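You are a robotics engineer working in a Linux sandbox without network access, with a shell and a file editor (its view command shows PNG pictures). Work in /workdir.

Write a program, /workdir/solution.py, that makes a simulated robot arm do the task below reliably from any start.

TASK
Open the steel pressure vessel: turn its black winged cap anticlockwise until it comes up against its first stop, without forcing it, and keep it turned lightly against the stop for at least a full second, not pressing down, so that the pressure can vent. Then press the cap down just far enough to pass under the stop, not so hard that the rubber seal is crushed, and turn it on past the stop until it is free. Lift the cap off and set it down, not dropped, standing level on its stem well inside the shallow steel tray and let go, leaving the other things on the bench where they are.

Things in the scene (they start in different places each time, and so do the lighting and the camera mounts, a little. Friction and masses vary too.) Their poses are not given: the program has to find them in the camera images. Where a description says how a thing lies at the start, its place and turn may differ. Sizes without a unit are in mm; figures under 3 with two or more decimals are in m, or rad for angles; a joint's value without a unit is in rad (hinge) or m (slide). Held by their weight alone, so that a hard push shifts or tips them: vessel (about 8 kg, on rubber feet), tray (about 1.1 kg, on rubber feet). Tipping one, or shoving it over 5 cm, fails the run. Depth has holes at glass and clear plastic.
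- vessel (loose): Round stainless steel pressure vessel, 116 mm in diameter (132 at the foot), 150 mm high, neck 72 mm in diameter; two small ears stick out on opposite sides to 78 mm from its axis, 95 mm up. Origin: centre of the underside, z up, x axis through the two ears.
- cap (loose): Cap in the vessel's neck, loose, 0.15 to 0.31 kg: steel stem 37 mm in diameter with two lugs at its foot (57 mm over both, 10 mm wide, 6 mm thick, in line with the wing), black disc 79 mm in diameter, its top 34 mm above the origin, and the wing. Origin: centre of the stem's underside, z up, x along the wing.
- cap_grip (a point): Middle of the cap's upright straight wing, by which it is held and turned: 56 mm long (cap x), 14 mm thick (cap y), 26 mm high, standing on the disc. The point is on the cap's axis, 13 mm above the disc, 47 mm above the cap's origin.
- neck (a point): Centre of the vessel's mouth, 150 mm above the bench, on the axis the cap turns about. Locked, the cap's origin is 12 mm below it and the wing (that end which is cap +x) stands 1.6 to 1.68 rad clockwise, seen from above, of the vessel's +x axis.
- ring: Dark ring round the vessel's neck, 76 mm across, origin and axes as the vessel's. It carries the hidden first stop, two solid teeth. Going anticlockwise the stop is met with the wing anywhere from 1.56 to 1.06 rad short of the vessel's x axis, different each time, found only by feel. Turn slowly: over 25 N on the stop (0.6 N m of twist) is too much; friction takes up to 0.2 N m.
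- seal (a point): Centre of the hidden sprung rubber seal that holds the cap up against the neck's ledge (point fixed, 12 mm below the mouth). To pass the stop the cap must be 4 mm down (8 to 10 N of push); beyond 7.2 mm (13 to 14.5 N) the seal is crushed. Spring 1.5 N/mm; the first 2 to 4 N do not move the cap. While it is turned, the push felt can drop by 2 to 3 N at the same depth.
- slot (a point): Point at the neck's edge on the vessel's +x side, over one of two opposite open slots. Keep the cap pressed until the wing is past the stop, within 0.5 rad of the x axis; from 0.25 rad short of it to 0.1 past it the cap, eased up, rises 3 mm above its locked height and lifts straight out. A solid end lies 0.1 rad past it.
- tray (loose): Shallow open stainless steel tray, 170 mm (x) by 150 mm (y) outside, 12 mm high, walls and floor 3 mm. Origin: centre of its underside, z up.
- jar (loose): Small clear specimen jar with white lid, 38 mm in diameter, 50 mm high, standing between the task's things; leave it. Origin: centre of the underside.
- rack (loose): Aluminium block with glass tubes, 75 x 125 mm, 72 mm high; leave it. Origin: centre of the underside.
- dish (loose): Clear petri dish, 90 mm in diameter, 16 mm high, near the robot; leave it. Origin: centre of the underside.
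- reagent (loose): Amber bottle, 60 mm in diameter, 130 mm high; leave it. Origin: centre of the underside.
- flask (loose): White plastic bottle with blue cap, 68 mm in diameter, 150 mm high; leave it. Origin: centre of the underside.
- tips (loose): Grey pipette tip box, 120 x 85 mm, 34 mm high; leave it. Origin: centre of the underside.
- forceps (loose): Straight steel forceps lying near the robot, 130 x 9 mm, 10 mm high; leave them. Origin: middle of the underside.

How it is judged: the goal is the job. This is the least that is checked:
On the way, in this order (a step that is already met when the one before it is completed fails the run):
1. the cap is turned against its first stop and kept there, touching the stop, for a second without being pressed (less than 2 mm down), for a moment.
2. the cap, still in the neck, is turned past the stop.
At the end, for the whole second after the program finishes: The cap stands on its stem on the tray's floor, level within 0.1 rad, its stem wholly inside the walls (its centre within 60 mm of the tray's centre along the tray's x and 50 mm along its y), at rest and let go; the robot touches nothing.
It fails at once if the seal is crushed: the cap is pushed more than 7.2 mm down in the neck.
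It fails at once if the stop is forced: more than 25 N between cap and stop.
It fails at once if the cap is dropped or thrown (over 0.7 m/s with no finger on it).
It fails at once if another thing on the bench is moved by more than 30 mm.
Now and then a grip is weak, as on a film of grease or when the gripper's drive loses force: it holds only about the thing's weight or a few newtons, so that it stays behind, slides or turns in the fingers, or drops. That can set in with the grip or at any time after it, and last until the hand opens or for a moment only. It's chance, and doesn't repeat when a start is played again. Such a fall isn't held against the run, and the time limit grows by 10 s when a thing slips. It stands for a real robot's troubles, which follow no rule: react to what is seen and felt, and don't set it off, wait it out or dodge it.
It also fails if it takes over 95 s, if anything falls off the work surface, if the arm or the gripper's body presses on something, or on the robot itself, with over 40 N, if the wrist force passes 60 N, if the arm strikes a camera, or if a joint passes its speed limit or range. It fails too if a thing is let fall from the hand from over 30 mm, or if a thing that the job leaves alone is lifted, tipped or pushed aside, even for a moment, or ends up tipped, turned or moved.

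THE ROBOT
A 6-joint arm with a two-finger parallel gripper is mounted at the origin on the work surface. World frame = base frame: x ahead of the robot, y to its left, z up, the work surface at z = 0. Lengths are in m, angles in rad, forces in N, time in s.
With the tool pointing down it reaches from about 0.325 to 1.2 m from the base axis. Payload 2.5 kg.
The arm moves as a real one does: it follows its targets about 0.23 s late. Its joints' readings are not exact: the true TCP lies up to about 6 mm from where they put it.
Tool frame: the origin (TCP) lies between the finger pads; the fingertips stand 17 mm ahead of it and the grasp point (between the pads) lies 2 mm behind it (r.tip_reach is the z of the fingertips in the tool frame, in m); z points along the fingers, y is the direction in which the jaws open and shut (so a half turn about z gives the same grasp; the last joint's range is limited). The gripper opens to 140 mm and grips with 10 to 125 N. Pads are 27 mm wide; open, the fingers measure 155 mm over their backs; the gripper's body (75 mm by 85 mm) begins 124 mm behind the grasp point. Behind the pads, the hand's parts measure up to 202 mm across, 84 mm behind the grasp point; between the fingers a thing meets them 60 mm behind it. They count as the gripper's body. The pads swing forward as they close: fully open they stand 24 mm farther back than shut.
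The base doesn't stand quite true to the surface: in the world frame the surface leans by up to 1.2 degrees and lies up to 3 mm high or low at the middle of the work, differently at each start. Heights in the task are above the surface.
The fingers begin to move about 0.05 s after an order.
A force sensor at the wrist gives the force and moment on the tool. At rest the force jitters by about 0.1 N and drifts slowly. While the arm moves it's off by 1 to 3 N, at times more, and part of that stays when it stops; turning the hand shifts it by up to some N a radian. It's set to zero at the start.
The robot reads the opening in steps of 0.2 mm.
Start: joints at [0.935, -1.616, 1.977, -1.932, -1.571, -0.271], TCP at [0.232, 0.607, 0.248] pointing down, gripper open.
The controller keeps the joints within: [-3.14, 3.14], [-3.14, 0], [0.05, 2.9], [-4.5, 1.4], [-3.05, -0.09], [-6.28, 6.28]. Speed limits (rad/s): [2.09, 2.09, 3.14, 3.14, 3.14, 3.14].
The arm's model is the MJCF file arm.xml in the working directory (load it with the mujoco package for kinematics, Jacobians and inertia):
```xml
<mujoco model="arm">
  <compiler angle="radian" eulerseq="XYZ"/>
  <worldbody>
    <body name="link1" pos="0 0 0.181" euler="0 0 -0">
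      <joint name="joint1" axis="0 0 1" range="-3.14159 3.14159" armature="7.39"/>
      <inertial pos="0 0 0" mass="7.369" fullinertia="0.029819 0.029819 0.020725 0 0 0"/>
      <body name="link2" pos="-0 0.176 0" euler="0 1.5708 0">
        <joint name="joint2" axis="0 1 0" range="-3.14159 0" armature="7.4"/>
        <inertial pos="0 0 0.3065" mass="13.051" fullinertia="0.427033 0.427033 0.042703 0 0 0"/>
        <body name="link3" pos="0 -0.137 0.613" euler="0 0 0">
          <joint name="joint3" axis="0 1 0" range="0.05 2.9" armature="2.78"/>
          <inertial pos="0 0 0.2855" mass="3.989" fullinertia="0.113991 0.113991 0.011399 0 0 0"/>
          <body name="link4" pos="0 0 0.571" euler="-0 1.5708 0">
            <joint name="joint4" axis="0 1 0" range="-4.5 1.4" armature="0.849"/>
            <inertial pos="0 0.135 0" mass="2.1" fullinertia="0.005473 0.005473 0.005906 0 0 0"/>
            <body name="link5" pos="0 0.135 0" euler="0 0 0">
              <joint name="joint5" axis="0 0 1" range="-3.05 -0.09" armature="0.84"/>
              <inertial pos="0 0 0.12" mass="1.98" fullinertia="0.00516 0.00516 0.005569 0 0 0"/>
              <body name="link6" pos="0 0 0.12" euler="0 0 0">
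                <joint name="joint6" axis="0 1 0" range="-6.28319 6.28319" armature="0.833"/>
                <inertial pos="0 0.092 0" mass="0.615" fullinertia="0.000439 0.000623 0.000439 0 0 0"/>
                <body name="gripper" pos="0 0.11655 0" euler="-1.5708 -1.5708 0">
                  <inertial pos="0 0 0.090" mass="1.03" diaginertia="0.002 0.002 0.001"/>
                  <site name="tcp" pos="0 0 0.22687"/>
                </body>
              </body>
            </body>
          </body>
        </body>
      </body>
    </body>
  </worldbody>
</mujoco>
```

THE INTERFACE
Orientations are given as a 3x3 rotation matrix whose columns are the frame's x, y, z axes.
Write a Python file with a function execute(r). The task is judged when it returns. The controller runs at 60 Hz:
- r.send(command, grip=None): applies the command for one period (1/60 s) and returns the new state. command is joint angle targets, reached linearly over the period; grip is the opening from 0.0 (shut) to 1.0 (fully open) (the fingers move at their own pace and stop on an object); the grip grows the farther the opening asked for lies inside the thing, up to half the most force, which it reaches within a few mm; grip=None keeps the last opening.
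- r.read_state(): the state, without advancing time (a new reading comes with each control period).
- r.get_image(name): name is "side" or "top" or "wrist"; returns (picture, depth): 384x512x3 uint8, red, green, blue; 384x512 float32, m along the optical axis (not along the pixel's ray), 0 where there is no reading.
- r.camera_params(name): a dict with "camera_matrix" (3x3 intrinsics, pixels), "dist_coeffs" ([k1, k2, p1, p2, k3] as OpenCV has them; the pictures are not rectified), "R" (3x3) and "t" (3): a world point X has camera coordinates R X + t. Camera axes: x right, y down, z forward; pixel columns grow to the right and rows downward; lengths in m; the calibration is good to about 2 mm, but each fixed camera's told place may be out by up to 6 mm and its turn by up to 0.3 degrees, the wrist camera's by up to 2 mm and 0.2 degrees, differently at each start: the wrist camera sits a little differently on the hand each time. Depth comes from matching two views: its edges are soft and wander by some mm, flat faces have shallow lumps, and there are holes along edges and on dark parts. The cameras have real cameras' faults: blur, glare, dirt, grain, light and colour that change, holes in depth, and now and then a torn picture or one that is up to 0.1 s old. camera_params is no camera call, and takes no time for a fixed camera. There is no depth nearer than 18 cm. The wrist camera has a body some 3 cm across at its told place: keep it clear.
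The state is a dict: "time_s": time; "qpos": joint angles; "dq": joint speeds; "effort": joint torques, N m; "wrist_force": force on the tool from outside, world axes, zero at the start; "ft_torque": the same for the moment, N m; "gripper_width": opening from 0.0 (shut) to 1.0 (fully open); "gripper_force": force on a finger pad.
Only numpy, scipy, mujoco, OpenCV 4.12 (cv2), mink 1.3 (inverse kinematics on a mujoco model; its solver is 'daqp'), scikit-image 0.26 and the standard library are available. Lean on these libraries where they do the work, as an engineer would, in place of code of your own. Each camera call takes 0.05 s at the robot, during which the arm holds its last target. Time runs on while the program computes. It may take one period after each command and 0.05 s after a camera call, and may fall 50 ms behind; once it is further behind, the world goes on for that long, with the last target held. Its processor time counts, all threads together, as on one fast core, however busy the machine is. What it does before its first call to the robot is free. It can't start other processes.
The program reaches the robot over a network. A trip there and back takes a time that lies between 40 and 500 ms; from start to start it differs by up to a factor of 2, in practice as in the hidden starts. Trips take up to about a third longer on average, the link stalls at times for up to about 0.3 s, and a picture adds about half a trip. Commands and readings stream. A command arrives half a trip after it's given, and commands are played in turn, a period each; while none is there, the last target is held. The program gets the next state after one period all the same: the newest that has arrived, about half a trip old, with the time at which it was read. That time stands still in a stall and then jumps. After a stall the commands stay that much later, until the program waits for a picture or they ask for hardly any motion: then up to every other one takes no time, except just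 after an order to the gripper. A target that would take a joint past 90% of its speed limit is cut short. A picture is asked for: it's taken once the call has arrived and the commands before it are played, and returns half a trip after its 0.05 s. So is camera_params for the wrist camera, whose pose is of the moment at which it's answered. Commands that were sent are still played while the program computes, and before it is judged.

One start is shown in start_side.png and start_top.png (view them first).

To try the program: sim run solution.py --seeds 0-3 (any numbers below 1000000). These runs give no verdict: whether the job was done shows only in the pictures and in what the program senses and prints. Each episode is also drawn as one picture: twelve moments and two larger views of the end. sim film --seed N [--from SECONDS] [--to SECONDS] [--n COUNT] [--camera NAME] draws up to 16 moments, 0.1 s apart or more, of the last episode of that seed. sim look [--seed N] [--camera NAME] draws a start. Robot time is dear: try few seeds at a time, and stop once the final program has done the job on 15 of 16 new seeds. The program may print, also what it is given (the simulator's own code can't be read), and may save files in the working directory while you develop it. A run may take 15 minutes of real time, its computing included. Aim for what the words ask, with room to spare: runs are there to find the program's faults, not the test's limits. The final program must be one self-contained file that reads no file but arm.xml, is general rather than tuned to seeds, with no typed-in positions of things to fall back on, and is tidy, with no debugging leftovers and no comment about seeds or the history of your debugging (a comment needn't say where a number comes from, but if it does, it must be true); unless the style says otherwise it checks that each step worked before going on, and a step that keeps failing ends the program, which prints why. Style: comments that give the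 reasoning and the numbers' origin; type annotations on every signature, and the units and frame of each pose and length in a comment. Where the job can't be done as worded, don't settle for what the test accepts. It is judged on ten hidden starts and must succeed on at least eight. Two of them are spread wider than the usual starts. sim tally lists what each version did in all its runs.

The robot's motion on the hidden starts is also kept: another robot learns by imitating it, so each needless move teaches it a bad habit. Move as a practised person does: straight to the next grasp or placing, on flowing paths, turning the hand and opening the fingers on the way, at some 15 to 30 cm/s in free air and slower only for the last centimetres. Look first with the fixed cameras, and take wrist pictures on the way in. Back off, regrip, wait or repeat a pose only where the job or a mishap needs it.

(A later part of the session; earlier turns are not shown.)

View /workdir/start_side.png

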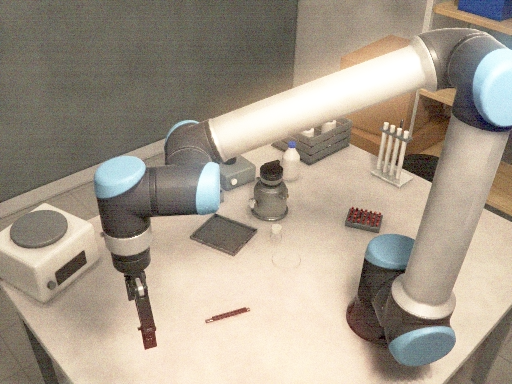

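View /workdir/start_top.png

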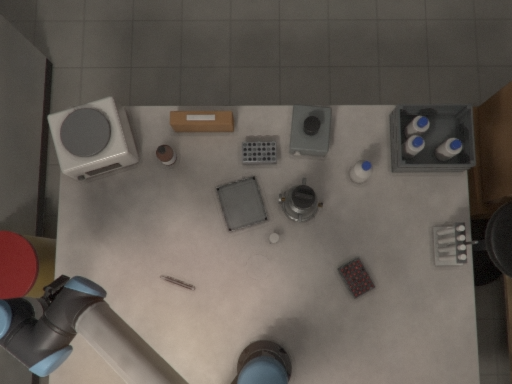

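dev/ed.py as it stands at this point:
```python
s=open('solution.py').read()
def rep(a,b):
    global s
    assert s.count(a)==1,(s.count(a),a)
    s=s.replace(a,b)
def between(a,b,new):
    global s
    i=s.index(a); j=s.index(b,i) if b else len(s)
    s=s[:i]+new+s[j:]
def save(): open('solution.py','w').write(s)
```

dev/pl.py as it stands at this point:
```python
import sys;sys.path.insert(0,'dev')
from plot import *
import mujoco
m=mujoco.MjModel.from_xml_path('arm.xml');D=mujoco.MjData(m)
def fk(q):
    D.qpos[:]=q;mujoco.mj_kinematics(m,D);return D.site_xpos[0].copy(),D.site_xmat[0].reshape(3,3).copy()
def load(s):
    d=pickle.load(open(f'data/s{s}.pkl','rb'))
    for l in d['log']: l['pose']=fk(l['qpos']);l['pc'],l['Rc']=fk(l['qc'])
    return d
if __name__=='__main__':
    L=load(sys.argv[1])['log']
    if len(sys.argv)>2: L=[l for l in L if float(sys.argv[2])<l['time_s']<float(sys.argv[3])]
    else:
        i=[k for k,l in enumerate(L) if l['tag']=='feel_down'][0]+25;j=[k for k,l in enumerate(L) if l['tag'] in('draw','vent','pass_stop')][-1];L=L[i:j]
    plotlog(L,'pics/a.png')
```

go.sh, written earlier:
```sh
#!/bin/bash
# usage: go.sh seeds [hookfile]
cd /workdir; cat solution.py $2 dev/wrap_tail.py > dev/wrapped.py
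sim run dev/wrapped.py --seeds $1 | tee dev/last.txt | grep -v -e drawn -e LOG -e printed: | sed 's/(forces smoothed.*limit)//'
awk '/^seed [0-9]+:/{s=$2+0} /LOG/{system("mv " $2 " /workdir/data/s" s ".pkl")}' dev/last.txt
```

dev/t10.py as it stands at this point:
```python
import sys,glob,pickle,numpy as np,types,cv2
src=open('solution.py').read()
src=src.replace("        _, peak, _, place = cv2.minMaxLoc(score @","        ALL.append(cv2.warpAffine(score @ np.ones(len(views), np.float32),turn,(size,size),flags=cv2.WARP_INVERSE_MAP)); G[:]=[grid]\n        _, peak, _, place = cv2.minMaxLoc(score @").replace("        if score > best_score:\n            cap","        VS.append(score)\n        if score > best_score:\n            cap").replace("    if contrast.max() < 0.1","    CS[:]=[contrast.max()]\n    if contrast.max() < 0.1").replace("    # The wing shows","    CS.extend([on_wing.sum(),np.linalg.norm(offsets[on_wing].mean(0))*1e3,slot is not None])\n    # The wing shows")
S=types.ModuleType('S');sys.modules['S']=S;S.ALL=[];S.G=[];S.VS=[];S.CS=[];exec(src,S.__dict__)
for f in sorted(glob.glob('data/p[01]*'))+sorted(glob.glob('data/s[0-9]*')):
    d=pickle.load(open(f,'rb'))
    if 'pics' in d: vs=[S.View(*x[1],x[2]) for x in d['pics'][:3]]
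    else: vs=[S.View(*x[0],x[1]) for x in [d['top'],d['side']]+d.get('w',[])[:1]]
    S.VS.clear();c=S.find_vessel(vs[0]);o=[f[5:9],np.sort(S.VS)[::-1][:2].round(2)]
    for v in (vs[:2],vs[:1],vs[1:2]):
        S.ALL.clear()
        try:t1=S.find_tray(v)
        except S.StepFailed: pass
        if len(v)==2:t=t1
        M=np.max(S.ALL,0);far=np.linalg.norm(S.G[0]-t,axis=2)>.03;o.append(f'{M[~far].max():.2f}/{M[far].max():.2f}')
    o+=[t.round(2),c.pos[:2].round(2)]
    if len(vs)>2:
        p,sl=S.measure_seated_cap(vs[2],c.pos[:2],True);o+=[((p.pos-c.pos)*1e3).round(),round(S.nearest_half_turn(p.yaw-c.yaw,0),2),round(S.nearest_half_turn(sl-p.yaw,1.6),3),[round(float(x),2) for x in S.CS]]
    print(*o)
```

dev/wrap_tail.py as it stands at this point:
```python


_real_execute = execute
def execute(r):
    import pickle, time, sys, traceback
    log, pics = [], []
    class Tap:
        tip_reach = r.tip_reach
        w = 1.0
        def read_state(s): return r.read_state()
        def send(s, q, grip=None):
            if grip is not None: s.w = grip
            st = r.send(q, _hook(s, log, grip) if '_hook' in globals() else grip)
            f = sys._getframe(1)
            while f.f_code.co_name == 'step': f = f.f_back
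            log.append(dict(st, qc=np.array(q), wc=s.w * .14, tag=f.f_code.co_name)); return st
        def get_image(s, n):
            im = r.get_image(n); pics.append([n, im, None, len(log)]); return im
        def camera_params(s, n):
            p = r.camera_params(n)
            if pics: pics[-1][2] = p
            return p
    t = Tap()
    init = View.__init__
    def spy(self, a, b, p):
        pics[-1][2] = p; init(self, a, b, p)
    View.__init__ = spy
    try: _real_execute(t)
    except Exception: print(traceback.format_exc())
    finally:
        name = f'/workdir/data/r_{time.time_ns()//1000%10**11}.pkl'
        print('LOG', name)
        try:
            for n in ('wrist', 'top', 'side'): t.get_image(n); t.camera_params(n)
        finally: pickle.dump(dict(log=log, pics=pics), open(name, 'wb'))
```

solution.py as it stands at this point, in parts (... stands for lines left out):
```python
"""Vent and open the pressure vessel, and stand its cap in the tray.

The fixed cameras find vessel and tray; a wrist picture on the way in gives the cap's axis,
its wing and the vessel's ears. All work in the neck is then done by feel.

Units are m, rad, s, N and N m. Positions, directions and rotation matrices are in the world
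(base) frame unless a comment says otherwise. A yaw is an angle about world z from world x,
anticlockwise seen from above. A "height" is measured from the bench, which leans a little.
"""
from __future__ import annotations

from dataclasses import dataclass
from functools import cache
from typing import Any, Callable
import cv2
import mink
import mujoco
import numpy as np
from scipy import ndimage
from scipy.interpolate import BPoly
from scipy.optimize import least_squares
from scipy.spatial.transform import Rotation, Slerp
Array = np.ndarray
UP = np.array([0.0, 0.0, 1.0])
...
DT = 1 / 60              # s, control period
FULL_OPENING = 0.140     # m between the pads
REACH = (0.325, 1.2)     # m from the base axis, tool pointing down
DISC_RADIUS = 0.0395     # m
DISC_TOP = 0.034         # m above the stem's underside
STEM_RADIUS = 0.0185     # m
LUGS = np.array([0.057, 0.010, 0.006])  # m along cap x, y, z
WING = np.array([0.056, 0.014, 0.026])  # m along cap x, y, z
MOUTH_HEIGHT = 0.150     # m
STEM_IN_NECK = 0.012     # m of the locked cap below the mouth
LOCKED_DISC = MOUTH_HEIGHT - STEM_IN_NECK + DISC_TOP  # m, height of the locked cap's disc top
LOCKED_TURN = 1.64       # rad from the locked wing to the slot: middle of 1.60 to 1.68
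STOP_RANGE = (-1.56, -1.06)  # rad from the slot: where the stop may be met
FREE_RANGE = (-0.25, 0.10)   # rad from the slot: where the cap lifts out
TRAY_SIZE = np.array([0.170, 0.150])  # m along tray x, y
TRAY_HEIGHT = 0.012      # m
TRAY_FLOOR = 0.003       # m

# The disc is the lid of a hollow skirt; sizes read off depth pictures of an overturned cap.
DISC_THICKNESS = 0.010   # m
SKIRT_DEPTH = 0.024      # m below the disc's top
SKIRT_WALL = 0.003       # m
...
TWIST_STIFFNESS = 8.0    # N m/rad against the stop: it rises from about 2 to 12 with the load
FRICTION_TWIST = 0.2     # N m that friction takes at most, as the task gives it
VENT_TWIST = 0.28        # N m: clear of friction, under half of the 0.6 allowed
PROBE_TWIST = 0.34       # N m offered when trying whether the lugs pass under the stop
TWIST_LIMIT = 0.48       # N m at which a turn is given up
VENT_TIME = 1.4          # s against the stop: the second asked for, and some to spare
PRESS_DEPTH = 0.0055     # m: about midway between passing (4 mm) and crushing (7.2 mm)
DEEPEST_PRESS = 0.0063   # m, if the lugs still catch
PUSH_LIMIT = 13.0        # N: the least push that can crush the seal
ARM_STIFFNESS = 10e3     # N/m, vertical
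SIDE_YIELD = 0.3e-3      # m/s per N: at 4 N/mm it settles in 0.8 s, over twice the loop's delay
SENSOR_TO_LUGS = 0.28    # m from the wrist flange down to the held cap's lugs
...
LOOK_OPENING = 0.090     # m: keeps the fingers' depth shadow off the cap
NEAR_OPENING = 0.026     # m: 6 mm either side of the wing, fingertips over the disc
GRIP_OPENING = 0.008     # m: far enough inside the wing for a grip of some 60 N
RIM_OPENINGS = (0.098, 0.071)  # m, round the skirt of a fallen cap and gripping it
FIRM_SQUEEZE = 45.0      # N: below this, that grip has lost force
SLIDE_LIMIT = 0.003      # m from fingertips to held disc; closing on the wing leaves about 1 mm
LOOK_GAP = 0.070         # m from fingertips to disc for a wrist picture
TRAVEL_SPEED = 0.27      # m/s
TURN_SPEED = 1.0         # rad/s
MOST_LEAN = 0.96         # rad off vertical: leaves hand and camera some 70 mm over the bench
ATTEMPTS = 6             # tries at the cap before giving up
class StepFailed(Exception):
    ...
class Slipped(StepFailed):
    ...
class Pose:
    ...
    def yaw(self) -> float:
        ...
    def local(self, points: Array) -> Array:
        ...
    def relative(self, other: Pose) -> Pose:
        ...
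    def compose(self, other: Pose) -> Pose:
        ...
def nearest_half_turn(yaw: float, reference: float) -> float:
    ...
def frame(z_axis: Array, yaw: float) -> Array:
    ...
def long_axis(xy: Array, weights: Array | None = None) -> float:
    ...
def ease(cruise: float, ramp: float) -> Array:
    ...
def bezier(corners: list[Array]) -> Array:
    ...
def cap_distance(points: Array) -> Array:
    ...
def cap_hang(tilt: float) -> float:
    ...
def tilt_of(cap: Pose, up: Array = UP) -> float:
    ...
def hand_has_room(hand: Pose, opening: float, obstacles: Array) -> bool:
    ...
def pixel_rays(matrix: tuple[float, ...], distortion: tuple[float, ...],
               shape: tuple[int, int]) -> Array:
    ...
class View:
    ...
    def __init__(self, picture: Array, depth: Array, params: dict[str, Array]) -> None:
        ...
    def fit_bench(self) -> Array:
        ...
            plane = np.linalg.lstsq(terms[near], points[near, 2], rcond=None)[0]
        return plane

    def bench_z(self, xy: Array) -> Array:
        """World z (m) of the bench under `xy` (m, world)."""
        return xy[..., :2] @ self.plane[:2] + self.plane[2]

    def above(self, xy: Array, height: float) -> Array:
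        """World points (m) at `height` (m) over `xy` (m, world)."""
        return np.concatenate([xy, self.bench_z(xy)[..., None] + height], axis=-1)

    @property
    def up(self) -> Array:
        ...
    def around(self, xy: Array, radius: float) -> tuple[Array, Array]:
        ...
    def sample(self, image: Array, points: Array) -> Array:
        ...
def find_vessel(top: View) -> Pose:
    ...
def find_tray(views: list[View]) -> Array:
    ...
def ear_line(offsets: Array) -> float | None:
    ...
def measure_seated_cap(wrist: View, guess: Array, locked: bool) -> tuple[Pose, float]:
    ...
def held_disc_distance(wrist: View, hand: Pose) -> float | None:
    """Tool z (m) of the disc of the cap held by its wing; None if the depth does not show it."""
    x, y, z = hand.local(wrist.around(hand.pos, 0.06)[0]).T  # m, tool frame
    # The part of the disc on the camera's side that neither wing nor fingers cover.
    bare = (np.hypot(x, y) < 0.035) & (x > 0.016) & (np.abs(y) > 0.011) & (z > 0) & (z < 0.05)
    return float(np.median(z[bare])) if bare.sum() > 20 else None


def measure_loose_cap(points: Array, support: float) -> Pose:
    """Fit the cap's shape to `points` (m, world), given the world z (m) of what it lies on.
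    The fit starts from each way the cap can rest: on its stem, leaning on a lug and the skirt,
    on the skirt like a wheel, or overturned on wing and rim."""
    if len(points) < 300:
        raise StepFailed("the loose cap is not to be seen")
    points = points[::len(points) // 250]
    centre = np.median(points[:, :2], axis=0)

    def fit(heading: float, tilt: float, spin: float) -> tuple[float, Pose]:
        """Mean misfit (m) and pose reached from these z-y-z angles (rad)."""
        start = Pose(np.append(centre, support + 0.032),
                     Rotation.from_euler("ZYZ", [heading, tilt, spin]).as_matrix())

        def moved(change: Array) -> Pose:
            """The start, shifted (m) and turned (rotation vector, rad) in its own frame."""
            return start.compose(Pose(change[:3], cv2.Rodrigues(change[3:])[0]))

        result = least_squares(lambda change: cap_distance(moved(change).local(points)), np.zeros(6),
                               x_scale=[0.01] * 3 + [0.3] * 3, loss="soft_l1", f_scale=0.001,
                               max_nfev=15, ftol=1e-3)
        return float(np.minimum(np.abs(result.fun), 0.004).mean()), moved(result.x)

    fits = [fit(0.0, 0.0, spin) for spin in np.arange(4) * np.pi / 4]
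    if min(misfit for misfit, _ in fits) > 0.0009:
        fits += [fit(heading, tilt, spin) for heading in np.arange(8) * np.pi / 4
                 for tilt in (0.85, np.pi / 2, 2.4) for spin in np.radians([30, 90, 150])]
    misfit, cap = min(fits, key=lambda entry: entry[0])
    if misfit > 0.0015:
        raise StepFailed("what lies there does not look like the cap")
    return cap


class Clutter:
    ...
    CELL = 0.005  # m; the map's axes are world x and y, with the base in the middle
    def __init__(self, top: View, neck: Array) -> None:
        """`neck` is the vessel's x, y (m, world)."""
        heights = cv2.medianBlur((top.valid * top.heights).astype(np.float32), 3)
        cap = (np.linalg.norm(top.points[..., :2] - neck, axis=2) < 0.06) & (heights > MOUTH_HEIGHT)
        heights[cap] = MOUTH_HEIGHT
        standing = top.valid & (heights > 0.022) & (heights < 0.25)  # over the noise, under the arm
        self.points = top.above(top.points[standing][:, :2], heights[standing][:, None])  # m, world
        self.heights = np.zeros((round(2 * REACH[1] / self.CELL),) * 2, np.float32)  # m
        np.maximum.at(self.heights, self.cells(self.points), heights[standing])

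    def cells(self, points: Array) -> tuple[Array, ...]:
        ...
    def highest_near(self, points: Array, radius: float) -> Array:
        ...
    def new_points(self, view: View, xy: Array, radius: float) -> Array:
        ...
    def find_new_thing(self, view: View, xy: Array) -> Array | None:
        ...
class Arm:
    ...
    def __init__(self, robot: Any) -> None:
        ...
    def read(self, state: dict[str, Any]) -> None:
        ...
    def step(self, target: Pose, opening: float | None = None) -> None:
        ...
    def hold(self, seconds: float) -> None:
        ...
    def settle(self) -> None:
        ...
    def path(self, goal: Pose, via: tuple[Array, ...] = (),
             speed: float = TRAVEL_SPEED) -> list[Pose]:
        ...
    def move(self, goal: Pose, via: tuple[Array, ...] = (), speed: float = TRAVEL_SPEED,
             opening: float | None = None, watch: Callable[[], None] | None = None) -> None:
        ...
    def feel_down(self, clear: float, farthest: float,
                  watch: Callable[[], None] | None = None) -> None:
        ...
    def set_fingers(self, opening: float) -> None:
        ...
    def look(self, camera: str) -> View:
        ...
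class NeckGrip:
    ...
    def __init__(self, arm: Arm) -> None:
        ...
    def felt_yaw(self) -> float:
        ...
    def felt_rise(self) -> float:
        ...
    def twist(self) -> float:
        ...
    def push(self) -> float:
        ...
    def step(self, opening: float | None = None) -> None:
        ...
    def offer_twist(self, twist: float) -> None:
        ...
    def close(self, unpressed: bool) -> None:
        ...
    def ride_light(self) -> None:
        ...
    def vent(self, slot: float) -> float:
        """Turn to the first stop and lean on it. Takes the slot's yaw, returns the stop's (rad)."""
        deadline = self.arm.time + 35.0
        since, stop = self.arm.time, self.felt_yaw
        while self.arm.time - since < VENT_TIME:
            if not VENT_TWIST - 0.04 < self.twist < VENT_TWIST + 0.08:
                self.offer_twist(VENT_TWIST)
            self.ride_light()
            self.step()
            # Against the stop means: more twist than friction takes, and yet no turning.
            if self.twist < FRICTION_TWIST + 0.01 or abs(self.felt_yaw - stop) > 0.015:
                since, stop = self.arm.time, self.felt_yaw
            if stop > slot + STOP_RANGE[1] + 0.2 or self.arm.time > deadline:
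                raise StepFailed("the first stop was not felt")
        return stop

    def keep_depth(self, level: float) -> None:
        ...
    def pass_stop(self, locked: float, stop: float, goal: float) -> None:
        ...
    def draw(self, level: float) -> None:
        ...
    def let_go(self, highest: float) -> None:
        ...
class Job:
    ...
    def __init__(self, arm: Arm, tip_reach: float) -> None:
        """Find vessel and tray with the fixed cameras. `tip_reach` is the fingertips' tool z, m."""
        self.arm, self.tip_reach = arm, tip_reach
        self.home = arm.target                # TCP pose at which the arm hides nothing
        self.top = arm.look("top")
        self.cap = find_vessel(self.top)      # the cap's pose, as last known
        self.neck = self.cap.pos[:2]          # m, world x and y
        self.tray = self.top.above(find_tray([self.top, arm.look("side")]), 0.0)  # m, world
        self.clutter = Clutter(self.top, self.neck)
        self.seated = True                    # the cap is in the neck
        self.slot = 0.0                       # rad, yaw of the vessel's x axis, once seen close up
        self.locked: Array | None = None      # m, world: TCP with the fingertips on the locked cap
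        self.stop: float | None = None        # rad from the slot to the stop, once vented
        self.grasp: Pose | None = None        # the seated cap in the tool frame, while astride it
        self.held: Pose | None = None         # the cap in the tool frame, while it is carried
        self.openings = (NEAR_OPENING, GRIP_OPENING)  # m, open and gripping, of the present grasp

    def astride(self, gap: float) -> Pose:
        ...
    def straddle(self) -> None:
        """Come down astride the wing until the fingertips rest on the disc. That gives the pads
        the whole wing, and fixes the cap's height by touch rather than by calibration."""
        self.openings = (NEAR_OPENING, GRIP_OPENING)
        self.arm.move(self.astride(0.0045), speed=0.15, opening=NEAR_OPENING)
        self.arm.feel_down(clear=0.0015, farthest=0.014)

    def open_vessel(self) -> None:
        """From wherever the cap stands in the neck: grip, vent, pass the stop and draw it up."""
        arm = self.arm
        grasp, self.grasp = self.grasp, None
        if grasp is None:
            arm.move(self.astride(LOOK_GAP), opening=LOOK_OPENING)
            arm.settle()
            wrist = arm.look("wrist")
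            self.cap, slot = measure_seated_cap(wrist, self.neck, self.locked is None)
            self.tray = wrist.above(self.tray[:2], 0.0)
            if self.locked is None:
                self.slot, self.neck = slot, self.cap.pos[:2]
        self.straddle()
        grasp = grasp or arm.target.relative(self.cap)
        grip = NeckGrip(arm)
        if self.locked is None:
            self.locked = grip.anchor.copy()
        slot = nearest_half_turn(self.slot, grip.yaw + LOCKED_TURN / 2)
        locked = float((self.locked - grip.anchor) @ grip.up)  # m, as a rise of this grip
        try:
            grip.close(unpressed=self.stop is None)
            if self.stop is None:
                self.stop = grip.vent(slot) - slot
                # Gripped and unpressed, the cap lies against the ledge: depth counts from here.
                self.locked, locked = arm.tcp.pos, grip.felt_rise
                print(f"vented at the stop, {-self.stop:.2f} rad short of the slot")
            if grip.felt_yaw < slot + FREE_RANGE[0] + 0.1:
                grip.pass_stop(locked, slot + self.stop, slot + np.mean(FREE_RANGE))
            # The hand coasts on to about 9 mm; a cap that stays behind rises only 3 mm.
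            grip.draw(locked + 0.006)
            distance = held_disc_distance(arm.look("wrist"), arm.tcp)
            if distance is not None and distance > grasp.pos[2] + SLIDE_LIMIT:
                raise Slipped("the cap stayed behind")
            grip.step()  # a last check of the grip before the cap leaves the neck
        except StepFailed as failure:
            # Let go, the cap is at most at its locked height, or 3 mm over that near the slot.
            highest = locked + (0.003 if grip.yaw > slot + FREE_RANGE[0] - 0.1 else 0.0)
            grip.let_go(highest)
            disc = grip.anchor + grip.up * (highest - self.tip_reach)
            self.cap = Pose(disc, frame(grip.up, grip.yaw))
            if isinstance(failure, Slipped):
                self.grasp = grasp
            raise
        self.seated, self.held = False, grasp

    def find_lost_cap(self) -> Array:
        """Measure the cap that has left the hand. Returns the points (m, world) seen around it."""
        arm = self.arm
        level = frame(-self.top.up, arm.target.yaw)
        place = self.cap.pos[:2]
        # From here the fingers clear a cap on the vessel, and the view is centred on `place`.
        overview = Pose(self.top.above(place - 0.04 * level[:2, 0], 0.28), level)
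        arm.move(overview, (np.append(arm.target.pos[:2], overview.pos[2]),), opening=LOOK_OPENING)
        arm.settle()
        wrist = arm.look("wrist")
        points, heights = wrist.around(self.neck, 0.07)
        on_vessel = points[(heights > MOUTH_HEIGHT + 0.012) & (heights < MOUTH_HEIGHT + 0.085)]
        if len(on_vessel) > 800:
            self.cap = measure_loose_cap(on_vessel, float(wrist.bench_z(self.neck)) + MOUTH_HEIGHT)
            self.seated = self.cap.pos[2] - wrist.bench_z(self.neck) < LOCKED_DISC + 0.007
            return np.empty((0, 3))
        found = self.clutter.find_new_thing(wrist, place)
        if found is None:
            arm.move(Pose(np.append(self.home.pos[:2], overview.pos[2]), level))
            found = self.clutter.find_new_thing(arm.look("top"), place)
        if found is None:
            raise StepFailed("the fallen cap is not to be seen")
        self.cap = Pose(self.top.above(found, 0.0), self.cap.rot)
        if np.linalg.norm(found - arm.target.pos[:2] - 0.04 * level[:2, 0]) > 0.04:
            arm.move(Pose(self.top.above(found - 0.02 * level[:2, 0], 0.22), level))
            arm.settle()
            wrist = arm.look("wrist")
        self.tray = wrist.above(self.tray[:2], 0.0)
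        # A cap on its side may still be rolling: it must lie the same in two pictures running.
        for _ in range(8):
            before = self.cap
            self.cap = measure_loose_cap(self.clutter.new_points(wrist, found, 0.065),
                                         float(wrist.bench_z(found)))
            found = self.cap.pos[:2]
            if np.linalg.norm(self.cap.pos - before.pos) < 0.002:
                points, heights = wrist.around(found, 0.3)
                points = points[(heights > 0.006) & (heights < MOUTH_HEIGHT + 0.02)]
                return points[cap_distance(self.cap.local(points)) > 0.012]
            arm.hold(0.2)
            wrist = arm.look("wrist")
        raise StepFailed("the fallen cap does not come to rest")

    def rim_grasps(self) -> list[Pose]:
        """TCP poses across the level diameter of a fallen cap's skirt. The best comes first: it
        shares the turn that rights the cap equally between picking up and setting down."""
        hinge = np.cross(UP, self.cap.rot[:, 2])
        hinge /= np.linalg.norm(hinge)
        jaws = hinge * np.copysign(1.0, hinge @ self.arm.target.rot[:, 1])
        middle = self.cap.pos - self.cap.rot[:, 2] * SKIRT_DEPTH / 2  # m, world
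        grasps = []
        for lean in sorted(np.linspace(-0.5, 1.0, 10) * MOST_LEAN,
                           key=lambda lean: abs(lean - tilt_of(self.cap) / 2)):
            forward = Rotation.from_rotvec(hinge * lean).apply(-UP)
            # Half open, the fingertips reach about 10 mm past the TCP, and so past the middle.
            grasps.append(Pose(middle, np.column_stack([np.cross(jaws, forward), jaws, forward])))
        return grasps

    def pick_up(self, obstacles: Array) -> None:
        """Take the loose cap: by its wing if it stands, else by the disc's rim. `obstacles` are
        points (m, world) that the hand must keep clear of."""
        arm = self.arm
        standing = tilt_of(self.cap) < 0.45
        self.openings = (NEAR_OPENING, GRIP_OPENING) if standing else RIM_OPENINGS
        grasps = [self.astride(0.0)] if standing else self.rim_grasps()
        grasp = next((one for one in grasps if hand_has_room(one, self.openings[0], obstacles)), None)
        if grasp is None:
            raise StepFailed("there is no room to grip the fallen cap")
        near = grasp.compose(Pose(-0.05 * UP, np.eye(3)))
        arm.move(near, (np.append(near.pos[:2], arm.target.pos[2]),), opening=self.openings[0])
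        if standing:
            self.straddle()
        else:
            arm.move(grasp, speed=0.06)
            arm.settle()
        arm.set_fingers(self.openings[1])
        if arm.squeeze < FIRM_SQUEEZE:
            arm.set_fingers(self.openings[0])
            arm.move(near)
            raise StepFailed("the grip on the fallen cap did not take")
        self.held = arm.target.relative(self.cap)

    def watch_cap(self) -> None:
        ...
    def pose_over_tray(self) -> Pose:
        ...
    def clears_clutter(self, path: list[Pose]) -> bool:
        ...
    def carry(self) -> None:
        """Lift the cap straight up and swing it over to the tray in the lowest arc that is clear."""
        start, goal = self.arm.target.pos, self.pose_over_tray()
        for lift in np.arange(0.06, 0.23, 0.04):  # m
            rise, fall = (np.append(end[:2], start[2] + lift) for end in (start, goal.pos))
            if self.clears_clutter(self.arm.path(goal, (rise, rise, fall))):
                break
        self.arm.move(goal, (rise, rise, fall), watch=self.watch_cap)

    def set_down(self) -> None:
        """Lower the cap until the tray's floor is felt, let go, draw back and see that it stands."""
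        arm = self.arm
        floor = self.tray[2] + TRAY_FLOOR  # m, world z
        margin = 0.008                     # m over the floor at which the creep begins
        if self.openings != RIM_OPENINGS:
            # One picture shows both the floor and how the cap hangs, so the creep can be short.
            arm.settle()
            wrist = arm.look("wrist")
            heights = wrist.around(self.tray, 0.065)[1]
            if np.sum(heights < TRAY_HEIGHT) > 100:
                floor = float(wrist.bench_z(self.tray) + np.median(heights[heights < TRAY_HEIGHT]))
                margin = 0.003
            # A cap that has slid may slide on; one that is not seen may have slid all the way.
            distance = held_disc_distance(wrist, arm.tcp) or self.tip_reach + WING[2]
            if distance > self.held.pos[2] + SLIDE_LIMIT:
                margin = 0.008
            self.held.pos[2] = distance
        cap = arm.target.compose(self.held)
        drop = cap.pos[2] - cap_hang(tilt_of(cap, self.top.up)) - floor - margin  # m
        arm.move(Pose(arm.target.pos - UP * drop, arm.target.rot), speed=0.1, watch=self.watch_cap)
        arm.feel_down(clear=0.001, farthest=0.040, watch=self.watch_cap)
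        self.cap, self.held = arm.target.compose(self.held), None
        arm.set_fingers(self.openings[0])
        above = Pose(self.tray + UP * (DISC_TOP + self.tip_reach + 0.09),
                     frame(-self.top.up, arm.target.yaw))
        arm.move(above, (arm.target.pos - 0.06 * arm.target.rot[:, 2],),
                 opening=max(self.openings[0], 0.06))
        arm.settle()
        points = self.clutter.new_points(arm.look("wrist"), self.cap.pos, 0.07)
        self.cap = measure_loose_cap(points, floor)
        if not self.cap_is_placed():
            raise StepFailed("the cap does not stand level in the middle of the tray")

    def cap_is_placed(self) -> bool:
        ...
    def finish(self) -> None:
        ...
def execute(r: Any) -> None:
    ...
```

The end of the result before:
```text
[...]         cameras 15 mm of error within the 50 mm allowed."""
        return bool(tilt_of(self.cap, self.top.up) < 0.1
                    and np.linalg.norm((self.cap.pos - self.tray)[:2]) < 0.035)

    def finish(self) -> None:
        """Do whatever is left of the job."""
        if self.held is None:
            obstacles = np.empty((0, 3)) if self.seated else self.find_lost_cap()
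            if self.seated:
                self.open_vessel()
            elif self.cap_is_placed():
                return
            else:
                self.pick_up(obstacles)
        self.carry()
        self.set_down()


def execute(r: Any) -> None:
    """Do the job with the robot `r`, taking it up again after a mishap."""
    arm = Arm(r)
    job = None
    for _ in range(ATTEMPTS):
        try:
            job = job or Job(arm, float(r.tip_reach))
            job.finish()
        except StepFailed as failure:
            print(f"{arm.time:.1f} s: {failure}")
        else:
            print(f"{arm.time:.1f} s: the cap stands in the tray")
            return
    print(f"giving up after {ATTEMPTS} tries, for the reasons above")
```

```bash
cd /workdir; cat > dev/edit6.py <<'E'
from ed import *
rep("its wing and the vessel's ears. All work in the neck is then done by feel.\n","its wing and the vessel's ears. All work in the neck is then done by feel. A grip that gives way\nis renewed on the spot, and a cap that falls is looked for, picked up and righted.\n")
rep("STOP_RANGE = (-1.56, -1.06)  # rad from the slot: where the stop may be met\nFREE_RANGE = (-0.25, 0.10)   #","LATEST_STOP = -1.06      # rad from the slot: the stop is met here at the latest\nFREE_RANGE = (-0.25, 0.10)  #")
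rep("STOP_RANGE[1]","LATEST_STOP")
rep("        self.grasp: Pose | None = None        # the seated cap in the tool frame, while astride it\n","        self.grasp: Pose | None = None        # the cap as seen in the tool frame at the first touch\n        self.wing_in_jaws = False             # a grip gave way, but no new look is needed\n")
between("    def open_vessel","        slot = nearest_half_turn(self.slot",'''    def approach_vessel(self) -> None:
        """Bring the open hand over the seated cap and measure it with the wrist camera."""
        self.arm.move(self.astride(LOOK_GAP), opening=LOOK_OPENING)
        self.arm.settle()
        wrist = self.arm.look("wrist")
        untouched = self.locked is None
        self.cap, slot = measure_seated_cap(wrist, self.neck, untouched)
        self.tray = wrist.above(self.tray[:2], 0.0)
        if untouched:
            self.slot, self.neck = slot, self.cap.pos[:2]

    def open_vessel(self) -> None:
        """From wherever the cap stands in the neck: grip, vent, pass the stop and draw it up."""
        arm = self.arm
        if not self.wing_in_jaws:
            self.approach_vessel()
        self.wing_in_jaws = False
        self.straddle()
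        if self.locked is None:
            self.locked, self.grasp = arm.target.pos, arm.target.relative(self.cap)
        grip = NeckGrip(arm)
''')
rep("distance > grasp.pos[2]","distance > self.grasp.pos[2]")
rep("            if isinstance(failure, Slipped):\n                self.grasp = grasp\n","            self.wing_in_jaws = isinstance(failure, Slipped)\n")
rep("self.held = False, grasp","self.held = False, self.grasp")
rep("self.held.pos[2] = distance","self.held = Pose(np.append(self.held.pos[:2], distance), self.held.rot)")
rep('''        if found is None:
            arm.move(Pose(np''','''        if found is None:  # it has rolled out of view: make way for the top camera
            arm.move(Pose(np''')
rep('''        self.tray = wrist.above(self.tray[:2], 0.0)
        # A cap on its side may still be rolling: it must lie the same in two pictures running.
''','''        self.tray = wrist.above(self.tray[:2], 0.0)
        return self.measure_fallen_cap(wrist, found)

    def measure_fallen_cap(self, wrist: View, found: Array) -> Array:
        """Measure the cap near `found` (x, y; m, world) and return the points (m, world) around it.
        It may still be rolling, so it must lie the same in two pictures running."""
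''')
rep("            # Half open, the fingertips reach about 10 mm past the TCP, and so past the middle.\n","")
rep("else by the disc's rim. `obstacles` are","else by its skirt. `obstacles` are")
rep('''        grasp = next((one for one in grasps if hand_has_room(one, self.openings[0], obstacles)), None)
        if grasp is None:
            raise StepFailed("there is no room to grip the fallen cap")
''','''        grasps = [grasp for grasp in grasps if hand_has_room(grasp, self.openings[0], obstacles)]
        if not grasps:
            raise StepFailed("there is no room to grip the fallen cap")
        grasp = grasps[0]
''')
rep("Lift the cap straight up and swing it over to the tray in the lowest arc that is clear.","Lift the cap straight up and swing it to the tray in the lowest arc that is clear.")
rep("Lower the cap until the tray's floor is felt, let go, draw back and see that it stands.","Lower the cap until the tray's floor is felt, let go, rise and see that it stands.")
rep("        self.points = top.above(top.points[standing][:, :2], heights[standing][:, None])  # m, world","        self.points = top.above(top.points[standing, :2], heights[standing, None])  # m, world")
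rep("def above(self, xy: Array, height: float)","def above(self, xy: Array, height: float | Array)")
rep("    fits = [fit(0.0, 0.0, spin)","    # True fits miss by about 0.6 mm (standing) to 1 mm (overturned), false ones by nearly 2 mm.\n    fits = [fit(0.0, 0.0, spin)")
save()
E
python dev/edit6.py; sed -i 's/for v in (vs\[:2\],vs\[:1\],vs\[1:2\]):/for j,v in enumerate((vs[:2],vs[:1]*2,vs[1:2]*2)):/; s/if len(v)==2:t=t1/if j==0:t=t1/' dev/t10.py; python dev/t10.py;  awk 'length>100{print FILENAME": "FNR": "length}' solution.py
```

```text
p0_1 [0.73 0.09] 1.44/0.25 1.41/0.23 1.79/0.47 [0.52 0.21] [ 0.53 -0.27]
p0_1 [0.79 0.08] 1.35/0.45 1.58/0.85 1.86/0.20 [ 0.57 -0.19] [0.64 0.28]
p0_1 [0.91 0.08] 1.40/0.44 1.76/0.33 1.78/0.87 [ 0.62 -0.17] [0.49 0.27]
p0_1 [0.85 0.08] 1.21/0.25 1.75/0.43 0.79/0.23 [0.61 0.26] [ 0.49 -0.29]
p0_1 [0.9  0.09] 1.64/0.17 1.55/0.32 1.84/0.22 [ 0.6  -0.28] [0.57 0.12]
p0_1 [0.92 0.12] 1.38/0.09 1.57/0.19 1.41/0.17 [0.55 0.3 ] [ 0.43 -0.29]
p1_1 [0.94 0.08] 1.17/0.21 1.48/0.30 1.10/0.36 [0.54 0.31] [ 0.42 -0.22] [ 3. -6. -0.] -0.13 1.637 [0.37, 960.0, 0.97, 1.0]
p1_1 [0.92 0.07] 1.56/0.17 1.58/0.21 1.73/0.26 [ 0.47 -0.24] [0.56 0.32] [ 2.  9. -2.] 0.08 1.626 [0.4, 1052.0, 1.79, 1.0]
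p1_1 [0.92 0.05] 1.27/0.41 1.35/0.29 1.73/0.79 [ 0.52 -0.12] [0.63 0.14] [ 6.  7. -0.] -0.12 1.616 [0.38, 1017.0, 1.45, 1.0]
p1_1 [0.96 0.08] 0.97/0.44 1.13/0.87 1.70/0.22 [0.47 0.29] [ 0.53 -0.12] [ 1. -5. -2.] -0.11 1.606 [0.35, 1055.0, 1.51, 1.0]
s10. [0.94 0.08] 1.51/0.42 1.68/0.24 1.86/0.82 [ 0.54 -0.26] [0.5  0.16] [ 5. -7.  9.] -0.05 1.642 [0.39, 995.0, 0.97, 1.0]
s11. [0.89 0.07] 1.25/0.22 1.31/0.44 1.69/0.18 [ 0.45 -0.27] [0.47 0.29] [15.  2.  6.] -0.03 1.67 [0.4, 1119.0, 1.53, 1.0]
s12. [0.95 0.08] 1.43/0.36 1.35/0.25 1.57/0.70 [0.46 0.17] [ 0.42 -0.19] [  2. -14.   8.] 0.09 1.648 [0.36, 1088.0, 1.45, 1.0]
s13. [0.9  0.08] 1.36/0.22 1.29/0.40 1.83/0.42 [0.57 0.14] [ 0.52 -0.16] [ 1. -9. -1.] -0.09 1.617 [0.39, 1054.0, 1.32, 1.0]
s14. [0.96 0.1 ] 1.61/0.17 1.64/0.20 1.80/0.26 [0.49 0.11] [ 0.46 -0.11] [ 8. -8.  1.] -0.16 1.636 [0.37, 1033.0, 2.05, 1.0]
s15. [0.91 0.08] 1.48/0.27 1.23/0.33 1.74/0.25 [ 0.62 -0.32] [0.51 0.22] [ 5. -2.  6.] 0.24 1.667 [0.39, 1174.0, 1.56, 1.0]
s16. [0.82 0.08] 1.47/0.12 1.68/0.18 1.55/0.22 [0.51 0.08] [ 0.63 -0.14] [12.  8.  5.] 0.03 1.611 [0.29, 1151.0, 1.77, 1.0]
s17. [0.87 0.08] 1.76/0.21 1.73/0.30 1.88/0.19 [ 0.5  -0.29] [0.59 0.16] [12. -2. 11.] -0.16 1.609 [0.4, 1002.0, 1.13, 1.0]
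s18. [0.95 0.08] 1.20/0.17 1.39/0.32 1.63/0.20 [0.4  0.15] [ 0.49 -0.13] [ 5. -8. -1.] 0.04 1.612 [0.37, 959.0, 0.99, 1.0]
s19. [0.89 0.08] 1.81/0.22 1.78/0.22 1.86/0.40 [0.43 0.32] [ 0.59 -0.08] [ 0. -9.  9.] -0.01 1.634 [0.34, 1127.0, 1.39, 1.0]
s20. [0.88 0.07] 1.56/0.22 1.59/0.35 1.82/0.38 [0.52 0.12] [ 0.43 -0.18] [ 6.  2. -3.] 0.01 1.692 [0.43, 955.0, 1.32, 1.0]
s21. [0.94 0.06] 1.16/0.51 1.53/0.30 1.56/0.99 [ 0.47 -0.04] [0.6  0.16] [  2. -11.   3.] 0.21 1.632 [0.41, 1023.0, 3.28, 1.0]
solution.py: 406: 101
```

```bash
cd /workdir; sed -n 406p solution.py; python - <<'E'
import sys;sys.path.insert(0,'dev')
from ed import *
between("        result = least_squares(","        return float(np.minimum",'''        result = least_squares(lambda change: cap_distance(moved(change).local(points)),
                               np.zeros(6), x_scale=[0.01] * 3 + [0.3] * 3, loss="soft_l1",
                               f_scale=0.001, max_nfev=15, ftol=1e-3)
''');save()
t=open('dev/wrap_tail.py').read()
t=t.replace("tag=f.f_code.co_name)); return st","tag=f.f_code.co_name)); return _spoof(st) if '_spoof' in globals() else st").replace("return r.read_state()","return _spoof(r.read_state()) if '_spoof' in globals() else r.read_state()")
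open('dev/wrap_tail.py','w').write(t)
E
cat > dev/hook_grease.py <<'E'

_H=dict(d=0,n=0,on=False)
def _spoof(st):
    return dict(st,gripper_force=61.,gripper_width=11.4/140) if _H['on'] else st
def _hook(tap, log, grip):
    import sys
    f=sys._getframe(); names=[]
    while f: names.append(f.f_code.co_name); f=f.f_back
    if grip is not None: _H['on']=False
    if 'draw' in names:
        _H['d']+=1
        if _H['d']==20: print('INJECT grease'); _H['on']=True; return 0.0145/0.14
    if 'carry' in names:
        _H['n']+=1
        if _H['n']==6: print('INJECT early drop'); return 0.0145/0.14
        if _H['n']==45: return 0.008/0.14
    return grip
E
dev/go.sh 22-23 dev/hook_grease.py; python dev/pl.py 22
```

View /workdir/pics/a.png

```text
        result = least_squares(lambda change: cap_distance(moved(change).local(points)), np.zeros(6),
seed 22: ran (62.07 s, 3.55 s of it while the program computed)
  peaks : {'wrist_N': 11.04, 'joint_speed': 0.3}
    vented at the stop, 1.21 rad short of the slot
    INJECT grease
    24.3 s: the cap stayed behind
    INJECT early drop
    30.0 s: the cap slipped out of the hand
    37.5 s: nothing was felt where contact was expected
    45.0 s: nothing was felt where contact was expected
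    52.6 s: nothing was felt where contact was expected
    60.1 s: nothing was felt where contact was expected
    giving up after 6 tries, for the reasons above
seed 23: ran (56.13 s, 3.67 s of it while the program computed)
  peaks : {'wrist_N': 42.48, 'joint_speed': 0.32}
    vented at the stop, 1.32 rad short of the slot
    INJECT grease
    21.1 s: the cap stayed behind
    INJECT early drop
    26.8 s: the cap slipped out of the hand
    32.1 s: the grip on the fallen cap did not take
    38.9 s: nothing was felt where contact was expected
    46.7 s: nothing was felt where contact was expected
    54.3 s: nothing was felt where contact was expected
    giving up after 6 tries, for the reasons above
2 run
```

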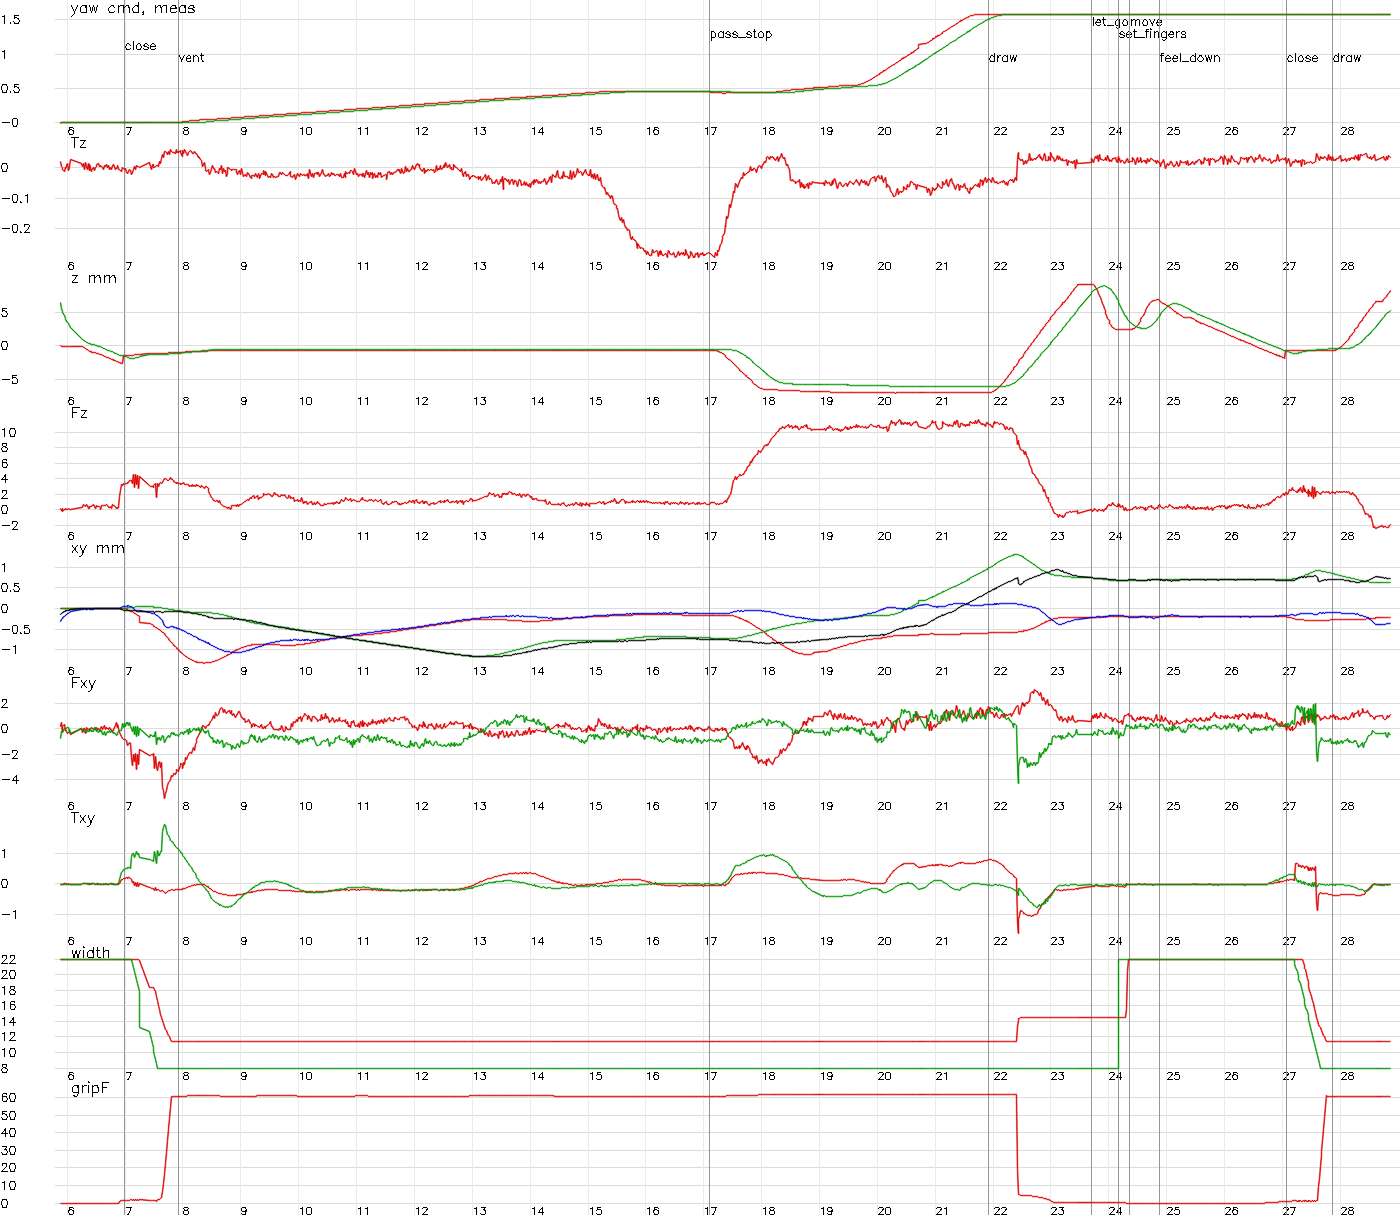

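```bash
cd /workdir; cat > dev/edit7.py <<'E'
from ed import *
between("def measure_loose_cap","    if len(points) < 300",'''def measure_loose_cap(points: Array) -> Pose:
    """Fit the cap's shape to `points` (m, world) seen from above. The fit starts from each way the
    cap can rest: on its stem, leaning on a lug and the skirt, on the skirt like a wheel, or
    overturned on wing and rim."""
''')
rep("centre = np.median(points[:, :2], axis=0)","centre = np.median(points, axis=0)")
rep("        start = Pose(np.append(centre, support + 0.032),","        # Unless the cap stands, the disc's centre lies some 20 mm under the surface that is seen.\n        start = Pose(centre - UP * (0.02 if tilt else 0.0),")
rep("        return float(np.minimum(np.abs(result.fun), 0.004).mean()), moved(result.x)\n",'''        cap = moved(result.x)
        # A point with cap just above it could not have been seen, however well it fits.
        hidden = -cap_distance(cap.local(points + UP * 0.004))
        return float(np.maximum(np.abs(result.fun), hidden).clip(max=0.004).mean()), cap
''')
rep("measure_loose_cap(on_vessel, float(wrist.bench_z(self.neck)) + MOUTH_HEIGHT)","measure_loose_cap(on_vessel)")
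rep("0.065),\n                                         float(wrist.bench_z(found)))","0.065))")
rep("measure_loose_cap(points, floor)","measure_loose_cap(points)")
save()
E
python dev/edit7.py; cat > dev/t11.py <<'E'
import sys,types;sys.path[:0]=['dev','.']
from pl import *
src=open('solution.py').read().replace("    if misfit > 0.0015","    print(len(fits),round(misfit*1e3,2),cap.pos.round(3),round(tilt_of(cap),2),'next',min([round(m*1e3,2) for m,c in fits if c.rot[:,2]@cap.rot[:,2]<.9] or [9]))\n    if misfit > 0.0015")
S=types.ModuleType('S');sys.modules['S']=S;exec(src,S.__dict__)
for s in ('f18','f19','f20','f21','g18','g20','g21','14','15','16','17','22','23'):
    d=load(s);top=S.View(*d['pics'][0][1],d['pics'][0][2]);neck=S.find_vessel(top).pos[:2];cl=S.Clutter(top,neck)
    n,im,p,i=d['pics'][-5 if s=='g21' else -4];v=S.View(*im,p)
    if s in('22','23'): P,h=v.around(neck,.07);P=P[(h>.162)&(h<.235)]
    else: P=cl.new_points(v,cl.find_new_thing(v,d['log'][i-1]['pc']),.065)
    print(s,len(P),round(v.bench_z(P[0]),3),end=' ')
    try:S.measure_loose_cap(P)
    except S.StepFailed as e: print(e)
E
python dev/t11.py; dev/go.sh 22-23 dev/hook_grease.py
```

```text
f18 3326 0.005 76 0.79 [0.459 0.18  0.033] 2.43 next 2.16
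f19 3233 0.002 76 0.78 [0.492 0.117 0.027] 2.45 next 2.19
f20 2430 0.003 76 0.9 [0.62  0.042 0.029] 2.49 next 2.15
f21 2904 0.008 76 0.73 [ 0.403 -0.138  0.032] 2.42 next 1.89
g18 2650 0.005 76 0.82 [ 0.459 -0.043  0.03 ] 2.42 next 2.22
g20 2640 0.004 76 1.12 [ 0.597 -0.045  0.04 ] 0.85 next 1.91
g21 3250 0.008 76 0.64 [ 0.304 -0.013  0.043] 0.85 next 1.72
14 4672 0.003 4 0.6 [0.494 0.114 0.04 ] 0.02 next 9
15 4633 -0.001 4 0.58 [ 0.624 -0.322  0.036] 0.02 next 9
16 4707 0.007 4 0.67 [0.507 0.081 0.044] 0.01 next 9
17 4166 0.002 4 0.58 [ 0.499 -0.293  0.039] 0.03 next 9
22 4774 0.004 4 0.6 [ 0.539 -0.11   0.177] 0.01 next 9
23 5896 0.004 4 0.6 [0.558 0.272 0.179] 0.01 next 9
seed 22: ran (45.07 s, 0.33 s of it while the program computed)
  peaks : {'wrist_N': 11.04, 'joint_speed': 0.3}
    vented at the stop, 1.21 rad short of the slot
    INJECT grease
    24.3 s: the cap stayed behind
    INJECT early drop
    30.0 s: the cap slipped out of the hand
    43.1 s: the cap stands in the tray
seed 23: ran (41.9 s, 0.36 s of it while the program computed)
  peaks : {'wrist_N': 10.13, 'joint_speed': 0.23}
    vented at the stop, 1.32 rad short of the slot
    INJECT grease
    21.1 s: the cap stayed behind
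    INJECT early drop
    26.7 s: the cap slipped out of the hand
    40.0 s: the cap stands in the tray
2 run
```

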